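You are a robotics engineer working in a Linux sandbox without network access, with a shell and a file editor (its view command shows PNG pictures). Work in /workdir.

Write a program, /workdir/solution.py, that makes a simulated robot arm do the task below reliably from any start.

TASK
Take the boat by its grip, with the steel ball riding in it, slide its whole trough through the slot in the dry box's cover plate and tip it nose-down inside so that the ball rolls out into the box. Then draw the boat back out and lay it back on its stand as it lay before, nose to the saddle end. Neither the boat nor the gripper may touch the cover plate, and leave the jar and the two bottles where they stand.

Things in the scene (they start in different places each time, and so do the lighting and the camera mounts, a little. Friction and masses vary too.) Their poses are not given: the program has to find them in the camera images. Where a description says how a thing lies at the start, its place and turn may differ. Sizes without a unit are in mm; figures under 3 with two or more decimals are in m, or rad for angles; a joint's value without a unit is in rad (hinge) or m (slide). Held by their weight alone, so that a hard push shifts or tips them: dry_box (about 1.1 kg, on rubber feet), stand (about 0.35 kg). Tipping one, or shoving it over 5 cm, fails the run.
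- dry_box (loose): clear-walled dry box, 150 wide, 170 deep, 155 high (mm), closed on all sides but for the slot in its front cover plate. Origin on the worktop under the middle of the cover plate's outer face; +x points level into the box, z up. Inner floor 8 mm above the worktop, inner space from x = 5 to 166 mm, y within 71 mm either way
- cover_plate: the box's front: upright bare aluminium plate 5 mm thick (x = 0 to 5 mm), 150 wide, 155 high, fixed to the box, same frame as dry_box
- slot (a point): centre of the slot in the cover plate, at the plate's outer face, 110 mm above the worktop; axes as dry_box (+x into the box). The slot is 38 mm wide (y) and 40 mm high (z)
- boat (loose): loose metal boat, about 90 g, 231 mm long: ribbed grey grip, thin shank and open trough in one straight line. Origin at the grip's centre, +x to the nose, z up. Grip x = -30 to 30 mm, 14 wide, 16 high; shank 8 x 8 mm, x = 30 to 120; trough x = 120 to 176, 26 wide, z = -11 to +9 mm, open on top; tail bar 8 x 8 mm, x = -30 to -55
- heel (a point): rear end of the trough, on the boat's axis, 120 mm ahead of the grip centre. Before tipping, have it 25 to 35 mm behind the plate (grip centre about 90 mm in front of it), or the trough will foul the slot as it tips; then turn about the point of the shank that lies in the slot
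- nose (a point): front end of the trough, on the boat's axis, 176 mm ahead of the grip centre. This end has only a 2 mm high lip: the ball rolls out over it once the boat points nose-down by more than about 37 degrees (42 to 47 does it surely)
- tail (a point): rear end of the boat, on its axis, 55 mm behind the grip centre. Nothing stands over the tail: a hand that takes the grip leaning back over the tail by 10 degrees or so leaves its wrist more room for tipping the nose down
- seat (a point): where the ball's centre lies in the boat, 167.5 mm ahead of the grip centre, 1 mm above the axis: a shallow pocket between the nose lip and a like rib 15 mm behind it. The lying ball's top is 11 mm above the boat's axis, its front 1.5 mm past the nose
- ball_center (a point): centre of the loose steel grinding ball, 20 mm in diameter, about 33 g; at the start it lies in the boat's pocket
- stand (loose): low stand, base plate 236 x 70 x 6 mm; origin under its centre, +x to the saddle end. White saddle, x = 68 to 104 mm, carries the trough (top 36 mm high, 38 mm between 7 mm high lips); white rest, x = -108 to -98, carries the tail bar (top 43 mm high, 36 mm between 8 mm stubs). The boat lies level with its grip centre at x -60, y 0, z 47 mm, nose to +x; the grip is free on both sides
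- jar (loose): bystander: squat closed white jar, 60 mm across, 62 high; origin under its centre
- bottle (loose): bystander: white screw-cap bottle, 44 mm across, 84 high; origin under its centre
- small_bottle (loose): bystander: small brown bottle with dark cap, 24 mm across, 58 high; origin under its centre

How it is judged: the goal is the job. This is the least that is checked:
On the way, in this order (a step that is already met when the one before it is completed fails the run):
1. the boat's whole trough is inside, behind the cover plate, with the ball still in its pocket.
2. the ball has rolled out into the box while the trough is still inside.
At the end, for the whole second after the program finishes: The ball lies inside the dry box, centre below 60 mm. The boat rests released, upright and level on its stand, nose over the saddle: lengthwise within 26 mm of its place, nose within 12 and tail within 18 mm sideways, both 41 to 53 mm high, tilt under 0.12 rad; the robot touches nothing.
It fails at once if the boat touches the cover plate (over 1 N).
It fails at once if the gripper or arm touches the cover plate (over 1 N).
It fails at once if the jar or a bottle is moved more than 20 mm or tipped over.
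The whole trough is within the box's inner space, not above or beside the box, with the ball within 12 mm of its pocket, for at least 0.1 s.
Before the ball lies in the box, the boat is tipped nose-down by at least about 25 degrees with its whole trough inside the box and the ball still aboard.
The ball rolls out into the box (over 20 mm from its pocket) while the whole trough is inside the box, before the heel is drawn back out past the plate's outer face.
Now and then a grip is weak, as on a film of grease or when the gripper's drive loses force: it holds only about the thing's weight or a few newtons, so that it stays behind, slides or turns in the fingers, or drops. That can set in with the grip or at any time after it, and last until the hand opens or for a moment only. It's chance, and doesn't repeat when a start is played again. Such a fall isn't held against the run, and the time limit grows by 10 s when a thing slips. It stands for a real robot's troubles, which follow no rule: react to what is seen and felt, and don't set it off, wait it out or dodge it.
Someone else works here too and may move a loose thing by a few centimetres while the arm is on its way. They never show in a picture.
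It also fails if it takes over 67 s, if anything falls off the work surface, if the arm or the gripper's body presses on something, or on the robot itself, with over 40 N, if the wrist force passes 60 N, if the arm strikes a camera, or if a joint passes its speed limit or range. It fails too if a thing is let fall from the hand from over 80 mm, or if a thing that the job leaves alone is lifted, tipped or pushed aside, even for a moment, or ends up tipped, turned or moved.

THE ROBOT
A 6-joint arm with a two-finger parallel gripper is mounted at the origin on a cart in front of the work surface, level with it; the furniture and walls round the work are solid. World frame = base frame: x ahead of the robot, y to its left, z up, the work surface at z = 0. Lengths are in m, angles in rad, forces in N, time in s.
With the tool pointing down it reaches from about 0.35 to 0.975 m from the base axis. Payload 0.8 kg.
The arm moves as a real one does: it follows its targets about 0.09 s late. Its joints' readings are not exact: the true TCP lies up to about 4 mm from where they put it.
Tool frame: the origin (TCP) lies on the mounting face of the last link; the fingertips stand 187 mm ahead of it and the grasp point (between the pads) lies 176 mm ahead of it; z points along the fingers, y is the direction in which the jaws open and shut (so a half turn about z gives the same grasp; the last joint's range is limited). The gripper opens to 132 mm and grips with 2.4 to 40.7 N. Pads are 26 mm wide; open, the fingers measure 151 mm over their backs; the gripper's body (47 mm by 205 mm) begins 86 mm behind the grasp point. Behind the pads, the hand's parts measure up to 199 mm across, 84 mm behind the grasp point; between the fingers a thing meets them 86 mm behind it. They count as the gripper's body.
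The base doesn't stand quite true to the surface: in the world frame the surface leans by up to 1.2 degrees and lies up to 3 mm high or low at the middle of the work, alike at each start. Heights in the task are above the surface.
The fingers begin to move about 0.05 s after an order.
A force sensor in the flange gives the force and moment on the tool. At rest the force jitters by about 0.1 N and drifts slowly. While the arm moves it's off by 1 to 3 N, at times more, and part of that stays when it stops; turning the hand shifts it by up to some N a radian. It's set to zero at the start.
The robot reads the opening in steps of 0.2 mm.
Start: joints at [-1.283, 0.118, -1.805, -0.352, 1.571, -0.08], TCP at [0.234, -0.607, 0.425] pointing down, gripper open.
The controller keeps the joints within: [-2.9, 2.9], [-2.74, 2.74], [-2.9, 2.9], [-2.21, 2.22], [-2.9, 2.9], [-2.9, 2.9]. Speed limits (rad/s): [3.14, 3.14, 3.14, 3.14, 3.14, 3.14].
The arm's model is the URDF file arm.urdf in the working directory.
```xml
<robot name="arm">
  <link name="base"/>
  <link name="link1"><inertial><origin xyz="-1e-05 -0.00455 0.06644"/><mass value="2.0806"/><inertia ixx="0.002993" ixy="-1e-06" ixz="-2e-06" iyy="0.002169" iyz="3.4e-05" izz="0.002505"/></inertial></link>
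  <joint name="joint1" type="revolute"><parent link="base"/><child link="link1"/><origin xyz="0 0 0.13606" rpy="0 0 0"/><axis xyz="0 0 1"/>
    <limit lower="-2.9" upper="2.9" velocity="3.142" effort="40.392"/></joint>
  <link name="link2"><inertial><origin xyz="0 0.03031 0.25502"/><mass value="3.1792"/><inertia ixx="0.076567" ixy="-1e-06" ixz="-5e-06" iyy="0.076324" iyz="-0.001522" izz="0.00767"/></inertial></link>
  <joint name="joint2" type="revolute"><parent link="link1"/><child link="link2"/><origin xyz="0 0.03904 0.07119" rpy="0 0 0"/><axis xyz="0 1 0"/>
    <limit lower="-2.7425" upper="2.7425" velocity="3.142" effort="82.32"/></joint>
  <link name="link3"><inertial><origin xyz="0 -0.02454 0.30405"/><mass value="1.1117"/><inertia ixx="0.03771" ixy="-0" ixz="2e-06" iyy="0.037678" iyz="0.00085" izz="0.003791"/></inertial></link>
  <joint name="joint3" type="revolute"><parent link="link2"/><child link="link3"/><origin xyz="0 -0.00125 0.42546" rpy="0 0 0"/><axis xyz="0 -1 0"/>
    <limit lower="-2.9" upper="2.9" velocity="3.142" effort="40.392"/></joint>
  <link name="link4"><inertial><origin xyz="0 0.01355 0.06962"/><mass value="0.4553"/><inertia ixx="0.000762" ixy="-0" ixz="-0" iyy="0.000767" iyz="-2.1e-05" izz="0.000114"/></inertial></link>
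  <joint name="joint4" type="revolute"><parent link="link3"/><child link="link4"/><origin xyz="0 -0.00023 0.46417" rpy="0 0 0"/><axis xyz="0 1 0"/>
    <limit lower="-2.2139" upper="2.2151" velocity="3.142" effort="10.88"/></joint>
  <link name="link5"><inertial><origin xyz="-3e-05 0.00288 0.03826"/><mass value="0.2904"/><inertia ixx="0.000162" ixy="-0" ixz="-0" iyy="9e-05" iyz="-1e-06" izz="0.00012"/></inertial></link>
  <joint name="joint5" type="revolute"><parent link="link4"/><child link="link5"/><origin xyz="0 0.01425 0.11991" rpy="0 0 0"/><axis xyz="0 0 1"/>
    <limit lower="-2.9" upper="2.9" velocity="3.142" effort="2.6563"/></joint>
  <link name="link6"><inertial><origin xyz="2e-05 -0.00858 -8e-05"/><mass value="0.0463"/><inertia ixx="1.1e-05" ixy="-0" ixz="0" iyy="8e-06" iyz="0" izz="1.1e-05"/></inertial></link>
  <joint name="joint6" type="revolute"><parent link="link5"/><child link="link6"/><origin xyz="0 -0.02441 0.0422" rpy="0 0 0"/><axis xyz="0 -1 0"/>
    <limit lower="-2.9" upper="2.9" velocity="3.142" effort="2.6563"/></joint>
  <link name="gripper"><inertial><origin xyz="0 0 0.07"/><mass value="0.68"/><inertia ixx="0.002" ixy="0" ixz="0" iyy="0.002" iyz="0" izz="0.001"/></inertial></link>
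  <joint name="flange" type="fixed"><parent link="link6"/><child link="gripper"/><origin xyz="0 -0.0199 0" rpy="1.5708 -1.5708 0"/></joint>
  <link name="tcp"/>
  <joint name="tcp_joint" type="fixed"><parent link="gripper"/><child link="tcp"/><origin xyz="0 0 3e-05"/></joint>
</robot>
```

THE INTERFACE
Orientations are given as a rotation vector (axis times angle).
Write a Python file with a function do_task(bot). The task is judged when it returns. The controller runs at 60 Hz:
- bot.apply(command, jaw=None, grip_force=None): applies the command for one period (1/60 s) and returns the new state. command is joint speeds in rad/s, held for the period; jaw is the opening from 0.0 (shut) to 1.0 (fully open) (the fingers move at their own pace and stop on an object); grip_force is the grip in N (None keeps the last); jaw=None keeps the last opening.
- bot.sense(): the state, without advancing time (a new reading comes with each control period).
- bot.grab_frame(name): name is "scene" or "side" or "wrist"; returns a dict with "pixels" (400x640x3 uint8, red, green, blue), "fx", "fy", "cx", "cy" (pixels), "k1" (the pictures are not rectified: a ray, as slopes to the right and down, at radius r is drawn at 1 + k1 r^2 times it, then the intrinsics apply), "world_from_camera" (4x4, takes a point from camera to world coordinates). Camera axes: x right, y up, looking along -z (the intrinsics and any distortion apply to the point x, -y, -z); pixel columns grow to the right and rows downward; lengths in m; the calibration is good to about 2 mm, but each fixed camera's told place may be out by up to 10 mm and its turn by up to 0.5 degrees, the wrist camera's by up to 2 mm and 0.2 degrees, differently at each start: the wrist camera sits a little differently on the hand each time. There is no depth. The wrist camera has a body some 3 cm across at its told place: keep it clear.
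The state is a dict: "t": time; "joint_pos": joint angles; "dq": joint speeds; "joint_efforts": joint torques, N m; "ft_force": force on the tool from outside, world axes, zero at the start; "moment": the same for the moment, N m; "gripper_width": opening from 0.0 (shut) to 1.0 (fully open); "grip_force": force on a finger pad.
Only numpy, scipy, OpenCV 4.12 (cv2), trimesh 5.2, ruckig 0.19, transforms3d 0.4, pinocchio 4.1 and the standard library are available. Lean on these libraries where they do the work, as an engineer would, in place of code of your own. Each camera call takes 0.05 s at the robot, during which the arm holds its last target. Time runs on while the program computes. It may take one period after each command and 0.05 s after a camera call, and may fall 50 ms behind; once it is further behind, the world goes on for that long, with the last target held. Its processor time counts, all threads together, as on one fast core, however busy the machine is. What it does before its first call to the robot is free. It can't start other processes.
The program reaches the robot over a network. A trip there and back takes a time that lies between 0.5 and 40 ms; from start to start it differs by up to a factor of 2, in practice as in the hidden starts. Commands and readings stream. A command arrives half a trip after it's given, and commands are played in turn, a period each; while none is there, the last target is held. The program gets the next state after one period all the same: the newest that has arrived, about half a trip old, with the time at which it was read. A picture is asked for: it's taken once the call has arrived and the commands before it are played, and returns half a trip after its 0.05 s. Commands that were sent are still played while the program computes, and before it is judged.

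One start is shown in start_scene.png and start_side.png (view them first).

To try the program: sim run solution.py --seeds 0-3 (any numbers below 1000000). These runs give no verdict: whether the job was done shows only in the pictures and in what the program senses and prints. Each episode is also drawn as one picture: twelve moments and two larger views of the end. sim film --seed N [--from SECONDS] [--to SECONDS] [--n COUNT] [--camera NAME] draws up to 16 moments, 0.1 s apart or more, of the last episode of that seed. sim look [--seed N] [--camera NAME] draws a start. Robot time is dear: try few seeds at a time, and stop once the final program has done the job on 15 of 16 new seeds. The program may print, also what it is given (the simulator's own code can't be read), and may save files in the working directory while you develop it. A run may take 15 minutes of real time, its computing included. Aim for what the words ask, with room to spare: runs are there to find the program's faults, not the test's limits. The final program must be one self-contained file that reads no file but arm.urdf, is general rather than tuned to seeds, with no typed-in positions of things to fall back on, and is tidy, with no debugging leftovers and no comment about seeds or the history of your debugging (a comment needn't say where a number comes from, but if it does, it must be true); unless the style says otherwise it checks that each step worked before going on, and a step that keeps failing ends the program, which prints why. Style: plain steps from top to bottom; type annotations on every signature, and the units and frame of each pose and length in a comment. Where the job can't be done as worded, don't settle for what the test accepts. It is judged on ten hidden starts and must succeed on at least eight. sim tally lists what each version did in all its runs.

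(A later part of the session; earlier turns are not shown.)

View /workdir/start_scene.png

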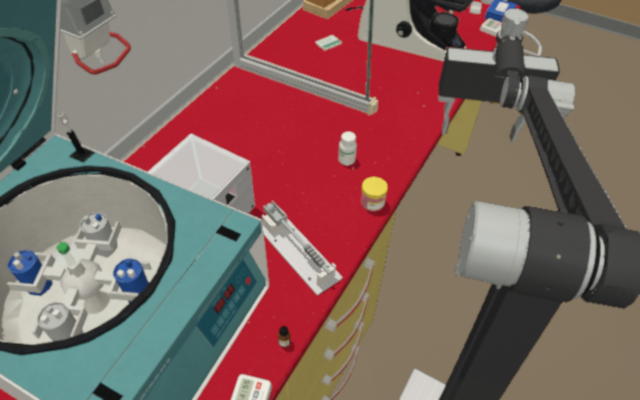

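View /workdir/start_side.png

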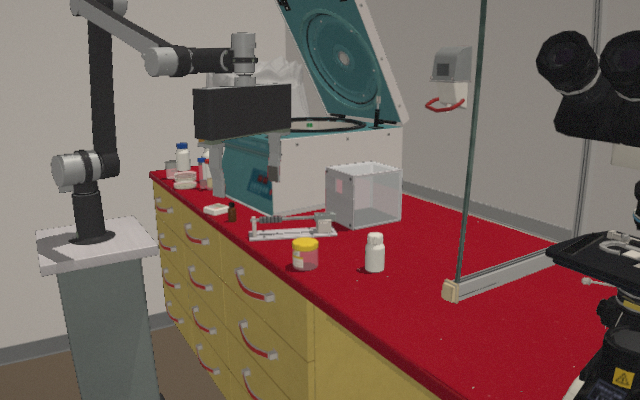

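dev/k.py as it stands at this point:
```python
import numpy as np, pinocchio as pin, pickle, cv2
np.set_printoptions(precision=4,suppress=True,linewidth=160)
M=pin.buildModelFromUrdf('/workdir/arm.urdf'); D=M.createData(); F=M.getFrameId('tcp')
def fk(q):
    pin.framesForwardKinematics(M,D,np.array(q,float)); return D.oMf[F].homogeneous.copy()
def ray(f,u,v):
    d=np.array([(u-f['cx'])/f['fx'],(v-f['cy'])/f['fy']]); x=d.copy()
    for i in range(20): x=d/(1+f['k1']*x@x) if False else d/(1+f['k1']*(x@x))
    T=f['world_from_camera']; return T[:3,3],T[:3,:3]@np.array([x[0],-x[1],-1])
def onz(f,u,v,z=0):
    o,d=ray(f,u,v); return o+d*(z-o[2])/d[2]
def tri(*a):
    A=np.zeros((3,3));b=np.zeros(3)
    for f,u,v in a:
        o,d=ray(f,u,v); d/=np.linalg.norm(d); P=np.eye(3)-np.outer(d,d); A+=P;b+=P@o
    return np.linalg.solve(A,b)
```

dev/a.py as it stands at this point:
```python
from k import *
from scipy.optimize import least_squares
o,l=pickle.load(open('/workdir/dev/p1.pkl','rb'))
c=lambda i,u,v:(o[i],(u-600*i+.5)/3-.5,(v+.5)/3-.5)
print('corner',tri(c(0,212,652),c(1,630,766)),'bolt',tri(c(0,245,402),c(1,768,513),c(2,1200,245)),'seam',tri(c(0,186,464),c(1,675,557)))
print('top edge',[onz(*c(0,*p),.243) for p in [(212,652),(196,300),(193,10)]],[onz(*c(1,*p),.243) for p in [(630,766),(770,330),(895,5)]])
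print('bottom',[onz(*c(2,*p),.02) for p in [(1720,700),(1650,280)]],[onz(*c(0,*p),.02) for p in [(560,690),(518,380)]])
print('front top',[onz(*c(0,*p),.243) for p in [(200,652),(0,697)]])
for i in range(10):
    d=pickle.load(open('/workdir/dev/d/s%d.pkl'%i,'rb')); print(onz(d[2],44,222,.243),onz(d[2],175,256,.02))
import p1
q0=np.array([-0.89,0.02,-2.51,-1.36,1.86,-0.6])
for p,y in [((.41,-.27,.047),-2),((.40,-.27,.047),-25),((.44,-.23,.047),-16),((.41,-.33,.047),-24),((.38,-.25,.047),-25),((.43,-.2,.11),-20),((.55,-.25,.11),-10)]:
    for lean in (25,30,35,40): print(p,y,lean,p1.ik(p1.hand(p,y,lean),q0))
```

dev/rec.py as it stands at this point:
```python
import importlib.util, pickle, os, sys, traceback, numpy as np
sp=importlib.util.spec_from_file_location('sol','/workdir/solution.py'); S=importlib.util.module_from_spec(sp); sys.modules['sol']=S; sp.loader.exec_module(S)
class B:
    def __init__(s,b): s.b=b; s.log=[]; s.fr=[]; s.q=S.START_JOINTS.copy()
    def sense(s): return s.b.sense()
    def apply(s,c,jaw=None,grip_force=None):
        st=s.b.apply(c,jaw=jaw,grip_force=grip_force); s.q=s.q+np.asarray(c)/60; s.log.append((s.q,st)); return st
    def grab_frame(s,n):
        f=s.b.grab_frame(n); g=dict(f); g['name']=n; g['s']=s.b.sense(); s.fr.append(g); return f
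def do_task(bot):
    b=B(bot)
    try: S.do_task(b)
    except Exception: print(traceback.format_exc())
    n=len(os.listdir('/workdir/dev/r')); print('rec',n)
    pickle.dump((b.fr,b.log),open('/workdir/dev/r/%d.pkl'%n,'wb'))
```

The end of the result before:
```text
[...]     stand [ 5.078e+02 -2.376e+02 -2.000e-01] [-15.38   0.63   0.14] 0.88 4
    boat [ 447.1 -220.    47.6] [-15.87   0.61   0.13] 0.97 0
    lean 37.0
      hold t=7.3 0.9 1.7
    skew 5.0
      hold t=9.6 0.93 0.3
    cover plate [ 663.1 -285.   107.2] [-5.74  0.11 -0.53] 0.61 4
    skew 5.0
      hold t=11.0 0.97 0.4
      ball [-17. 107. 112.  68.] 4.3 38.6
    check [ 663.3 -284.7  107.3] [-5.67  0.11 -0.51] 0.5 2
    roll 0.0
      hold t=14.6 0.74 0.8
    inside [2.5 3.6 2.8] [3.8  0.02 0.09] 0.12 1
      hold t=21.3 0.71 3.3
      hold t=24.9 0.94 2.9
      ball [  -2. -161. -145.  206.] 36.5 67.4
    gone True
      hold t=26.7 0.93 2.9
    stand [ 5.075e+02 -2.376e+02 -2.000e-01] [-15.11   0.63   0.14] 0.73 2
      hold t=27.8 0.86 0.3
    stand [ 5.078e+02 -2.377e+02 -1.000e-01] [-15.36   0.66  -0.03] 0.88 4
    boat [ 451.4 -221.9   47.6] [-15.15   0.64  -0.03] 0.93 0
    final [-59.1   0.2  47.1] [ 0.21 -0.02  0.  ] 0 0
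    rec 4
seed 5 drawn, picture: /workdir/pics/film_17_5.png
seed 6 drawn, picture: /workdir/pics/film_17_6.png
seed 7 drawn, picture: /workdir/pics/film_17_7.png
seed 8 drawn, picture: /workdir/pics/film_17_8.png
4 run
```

```bash
cd /workdir; sim film --seed 8 --from 11.0 --to 13.4 --n 16 --camera wrist; cd dev; python3 v.py 4
```

View /workdir/pics/a.png

View /workdir/pics/b.png

```text
picture: /workdir/pics/part_0_8.png
```

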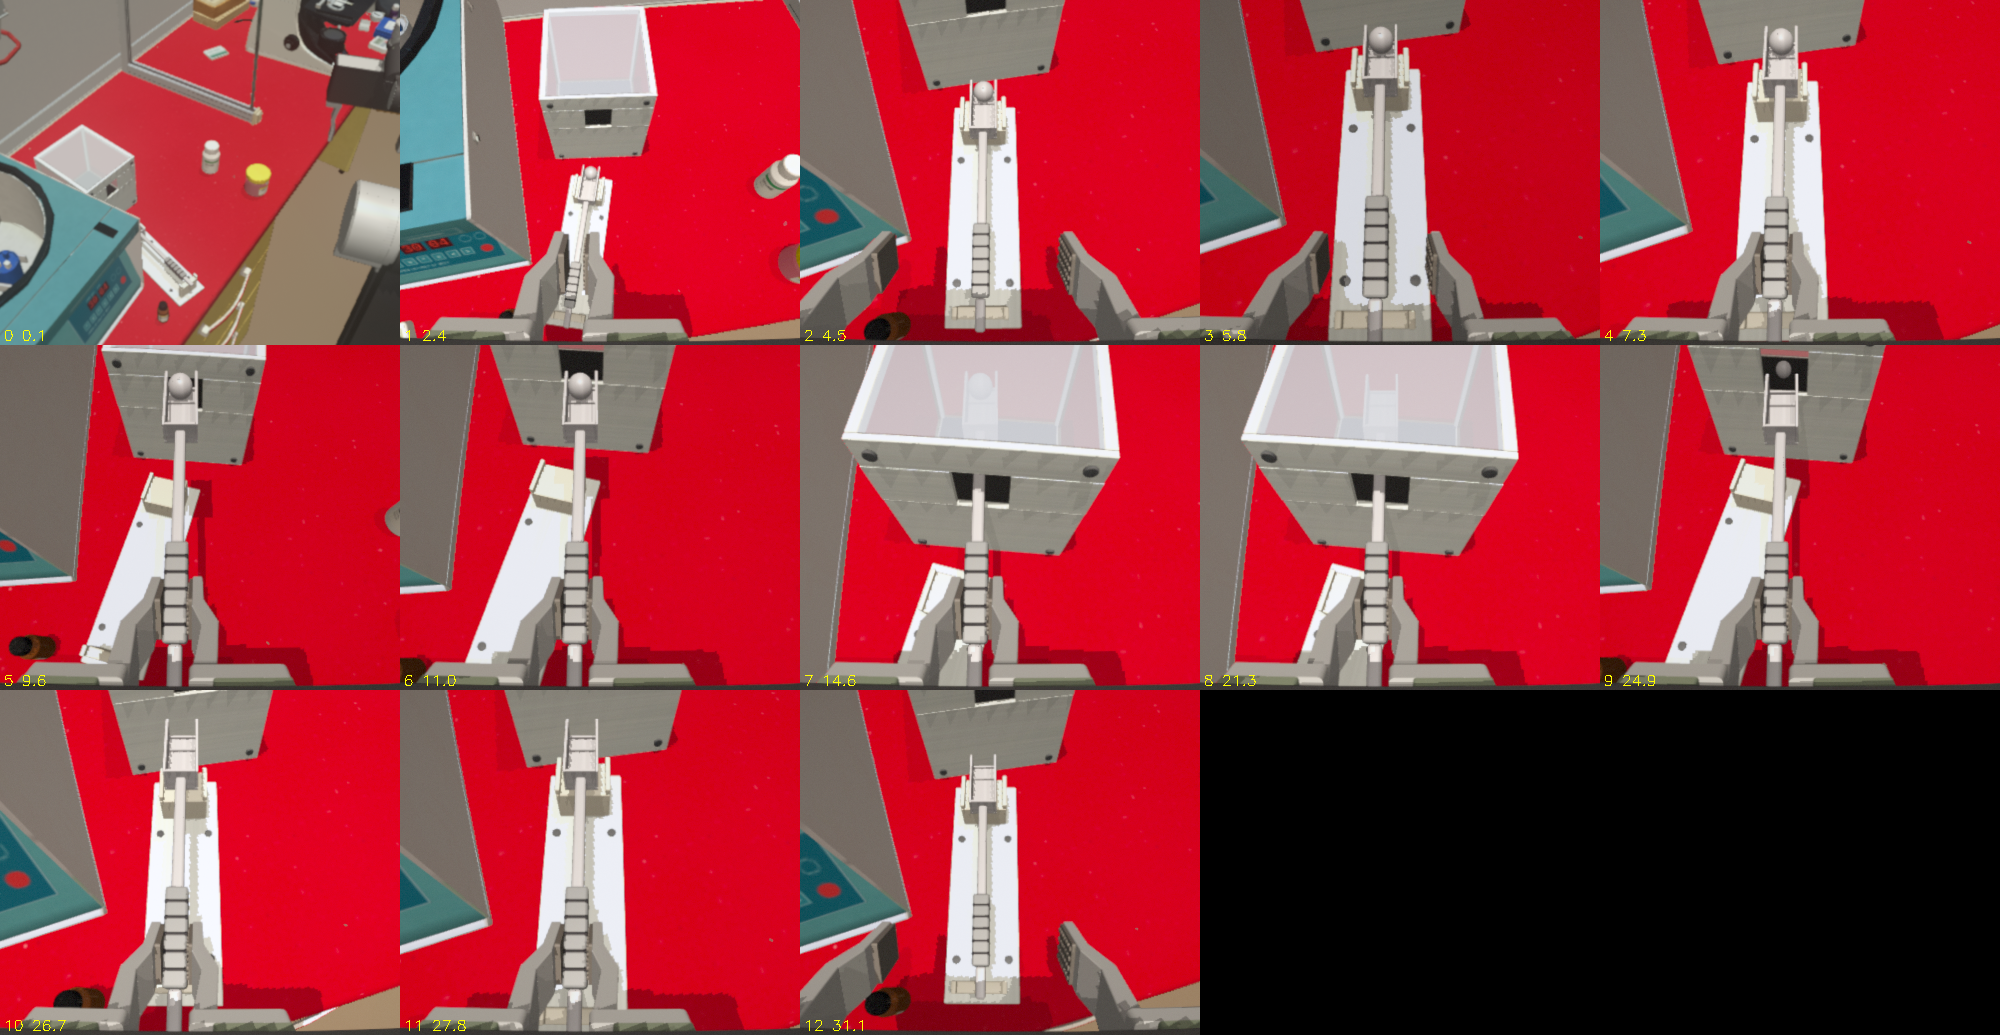

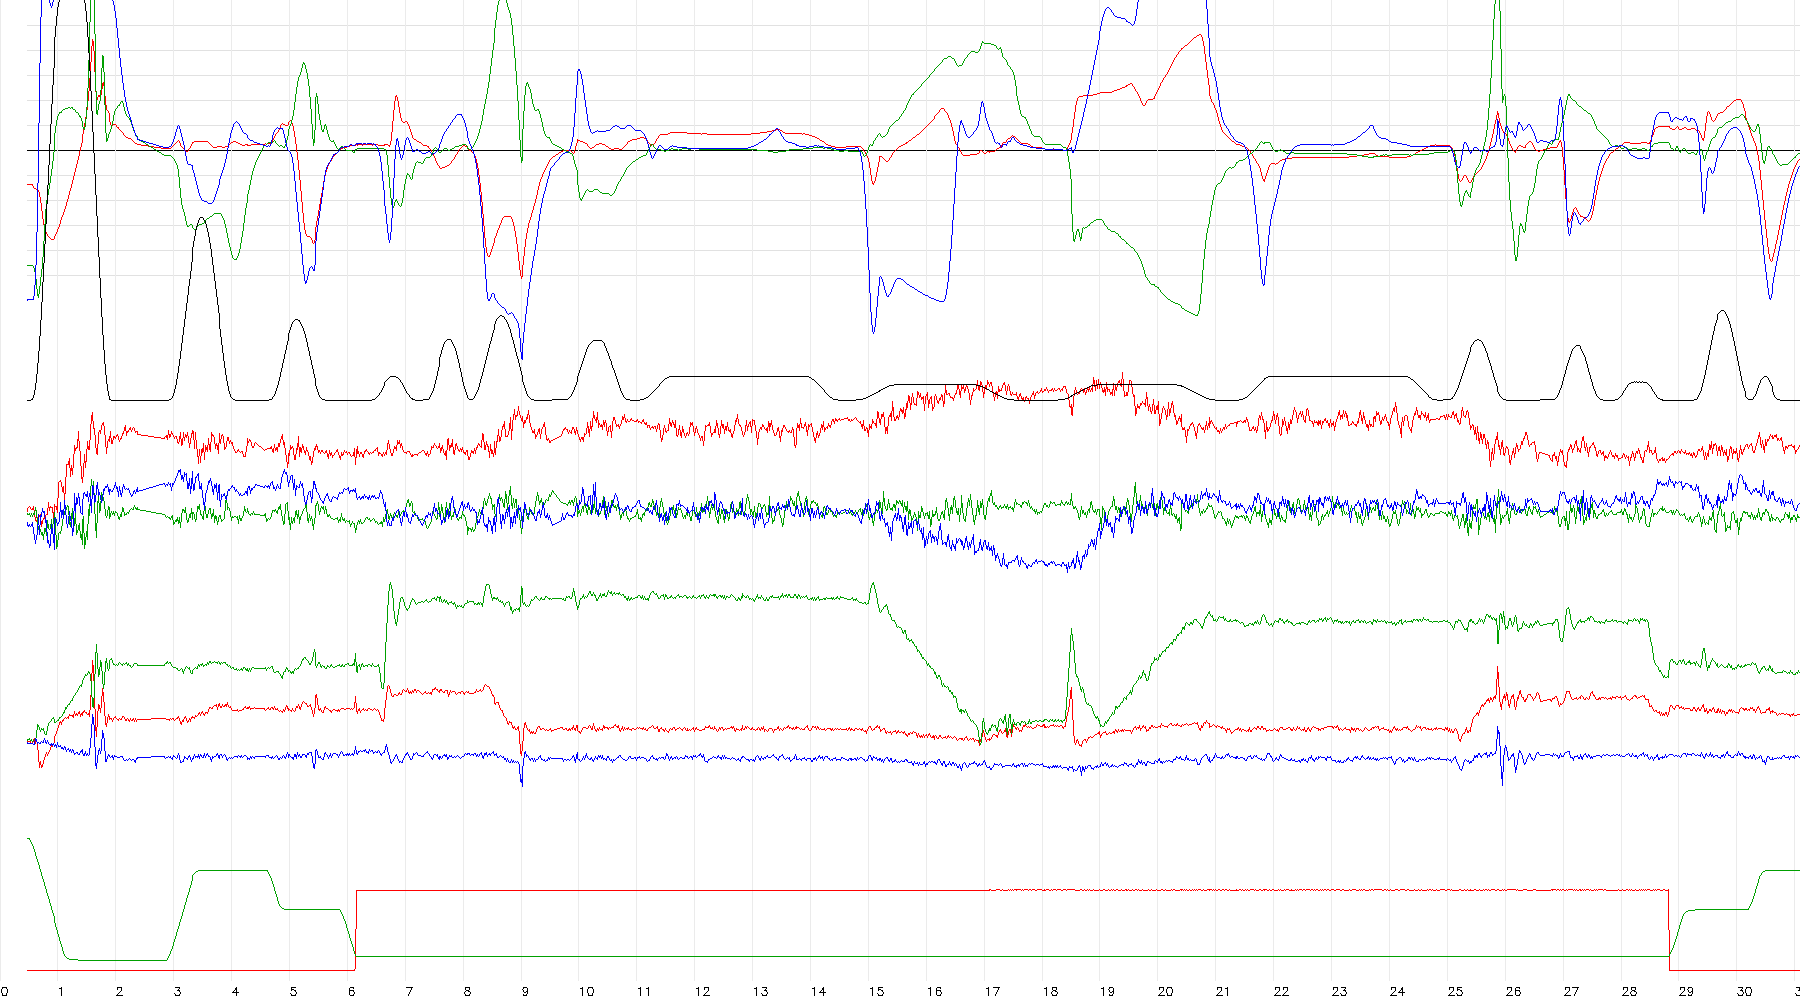

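View /workdir/pics/part_0_8.png

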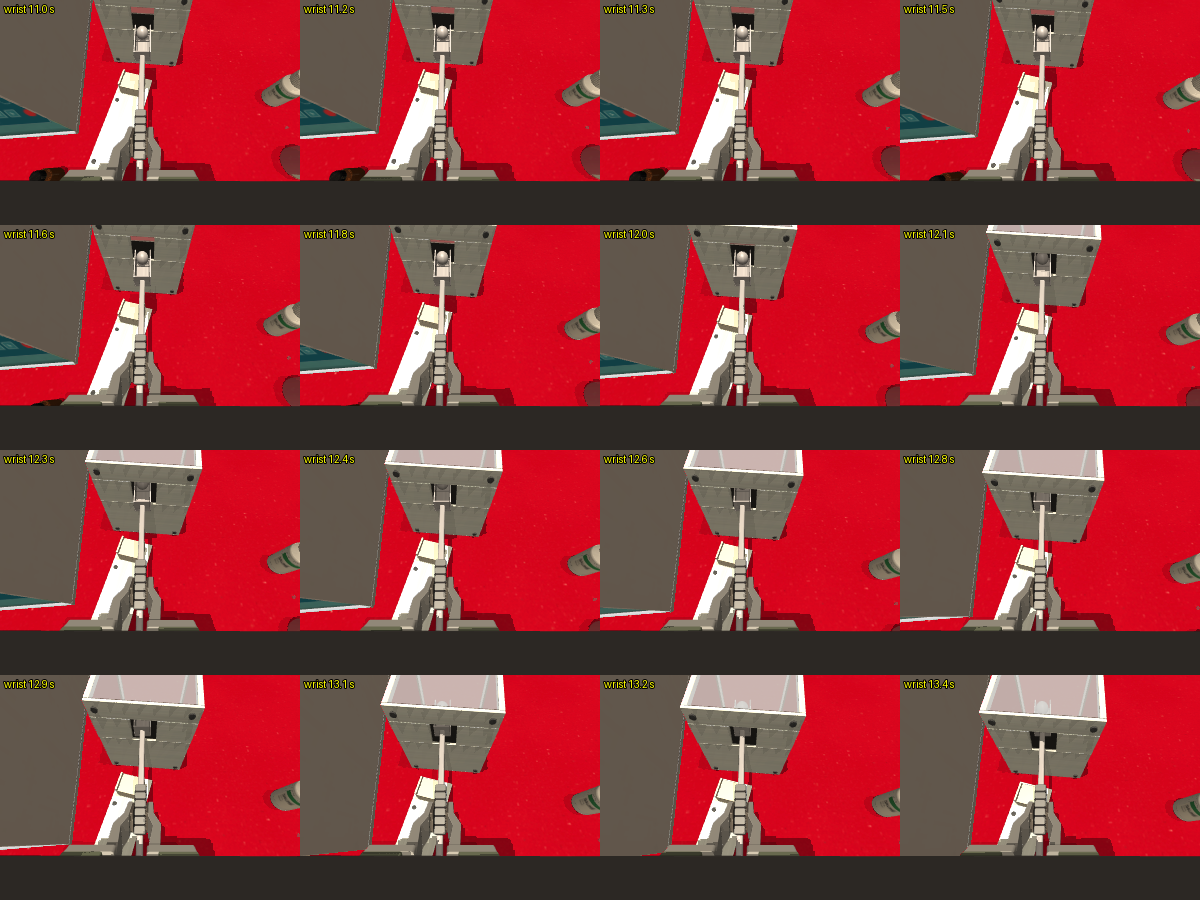

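```bash
cd /workdir/dev; cat > a.py <<'E'
from k import *
import sys
fr,l=pickle.load(open('/workdir/dev/r/1.pkl','rb'))
Q=np.array([q for q,s in l]); Y=np.array([s['joint_pos'] for q,s in l]); t=np.array([s['t'] for q,s in l]); E=np.array([s['joint_efforts']-pin.computeGeneralizedGravity(M,D,s['joint_pos']) for q,s in l])
W=1600;img=np.full((6*200,W,3),255,np.uint8); m=(t>10.5)&(t<25)
for j in range(6):
    e=(Y[:,j]-np.interp(t-.08,t,Q[:,j]))*1000
    for y,c in [(e*8,(0,0,255)),(np.gradient(Q[:,j])*60*150,(255,0,0)),(E[:,j]/abs(E[m,j]).max()*60,(0,160,0)),(0*e,(0,0,0))]:
        cv2.polylines(img,[np.c_[(t[m]-10.5)/14.5*W,j*200+100-y[m]].astype(np.int32)],False,c)
cv2.imwrite('/workdir/pics/a.png',img)
for n in range(5):
  fr,l=pickle.load(open('/workdir/dev/r/%d.pkl'%n,'rb'))
  Q=np.array([q for q,s in l]); Y=np.array([s['joint_pos'] for q,s in l]); t=np.array([s['t'] for q,s in l]); m=(t>11)&(t<24)
  V=np.gradient(Q,axis=0)*60
  print([ (lambda r:(round(.04+np.argmin(r)*.002,3),round(min(r)*1000,2)))([np.std((Y[:,j]-np.interp(t-d,t,Q[:,j]))[m]) for d in np.arange(.04,.2,.002)]) for j in range(6)])
E
python3 a.py | sed 's/np.float64//g'
```

View /workdir/pics/a.png

```text
[((0.102), (1.18)), ((0.104), (2.32)), ((0.096), (2.42)), ((0.082), (1.82)), ((0.128), (3.96)), ((0.088), (0.41))]
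[((0.1), (1.15)), ((0.104), (2.02)), ((0.098), (2.16)), ((0.084), (1.56)), ((0.134), (4.69)), ((0.082), (0.66))]
[((0.106), (1.36)), ((0.106), (2.91)), ((0.098), (1.66)), ((0.084), (1.42)), ((0.128), (5.0)), ((0.082), (1.16))]
[((0.104), (1.43)), ((0.102), (2.92)), ((0.098), (1.68)), ((0.084), (1.44)), ((0.13), (5.1)), ((0.082), (1.19))]
[((0.094), (1.06)), ((0.11), (2.04)), ((0.102), (2.78)), ((0.08), (1.13)), ((0.118), (3.48)), ((0.122), (3.96))]
```

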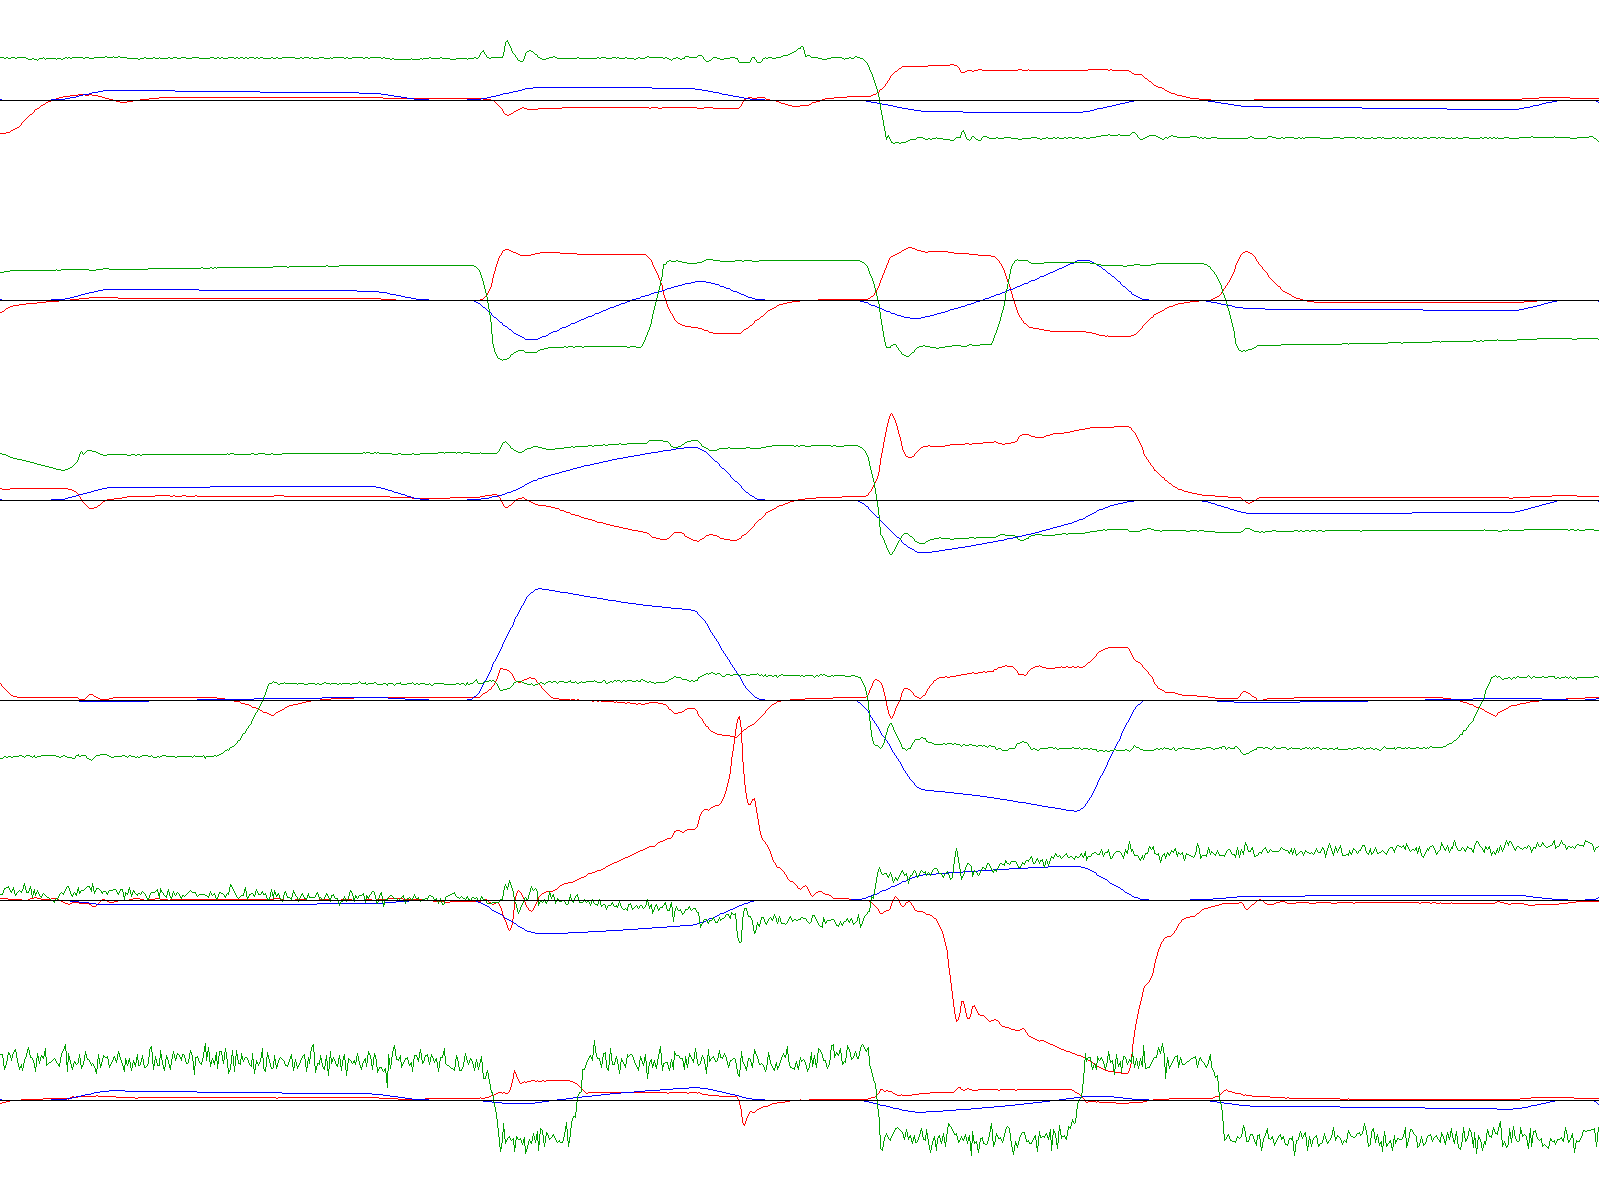

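```bash
cd /workdir/dev; cat > a.py <<'E'
from k import *
rows=[]
for n in range(5):
  fr,l=pickle.load(open('/workdir/dev/r/%d.pkl'%n,'rb'))
  Q=np.array([q for q,s in l]); Y=np.array([s['joint_pos'] for q,s in l]); t=np.array([s['t'] for q,s in l])
  V=np.gradient(Q,axis=0)*60; sp=np.interp(t-.06,t,abs(V).max(1))
  for j in (1,2):
    e=Y[:,j]-np.interp(t-.08,t,Q[:,j]); de=np.gradient(e)*60; v=V[:,j]
    same=np.array([abs(np.sign(v[max(0,i-25):i+1]).sum())>=np.count_nonzero(v[max(0,i-25):i+1]) for i in range(len(t))])
    m=(abs(e)>.0025)&same&(t>3); rows+=list(zip(sp[m],(-de/e)[m]))
r=np.array(rows)
for a,b in zip([0,.02,.05,.1,.15,.2,.25,.3,.35,.4,.5],[.02,.05,.1,.15,.2,.25,.3,.35,.4,.5,.8]):
    m=(r[:,0]>=a)&(r[:,0]<b); print(a,b,m.sum(),np.median(r[m,1]).round(2))
E
python3 a.py
```

```text
0 0.02 299 5.42
0.02 0.05 135 4.93
0.05 0.1 271 3.77
0.1 0.15 210 2.47
0.15 0.2 272 0.63
0.2 0.25 174 0.45
0.25 0.3 164 0.03
0.3 0.35 168 -0.03
0.35 0.4 190 -0.04
0.4 0.5 339 -0.14
0.5 0.8 1565 -0.23
```

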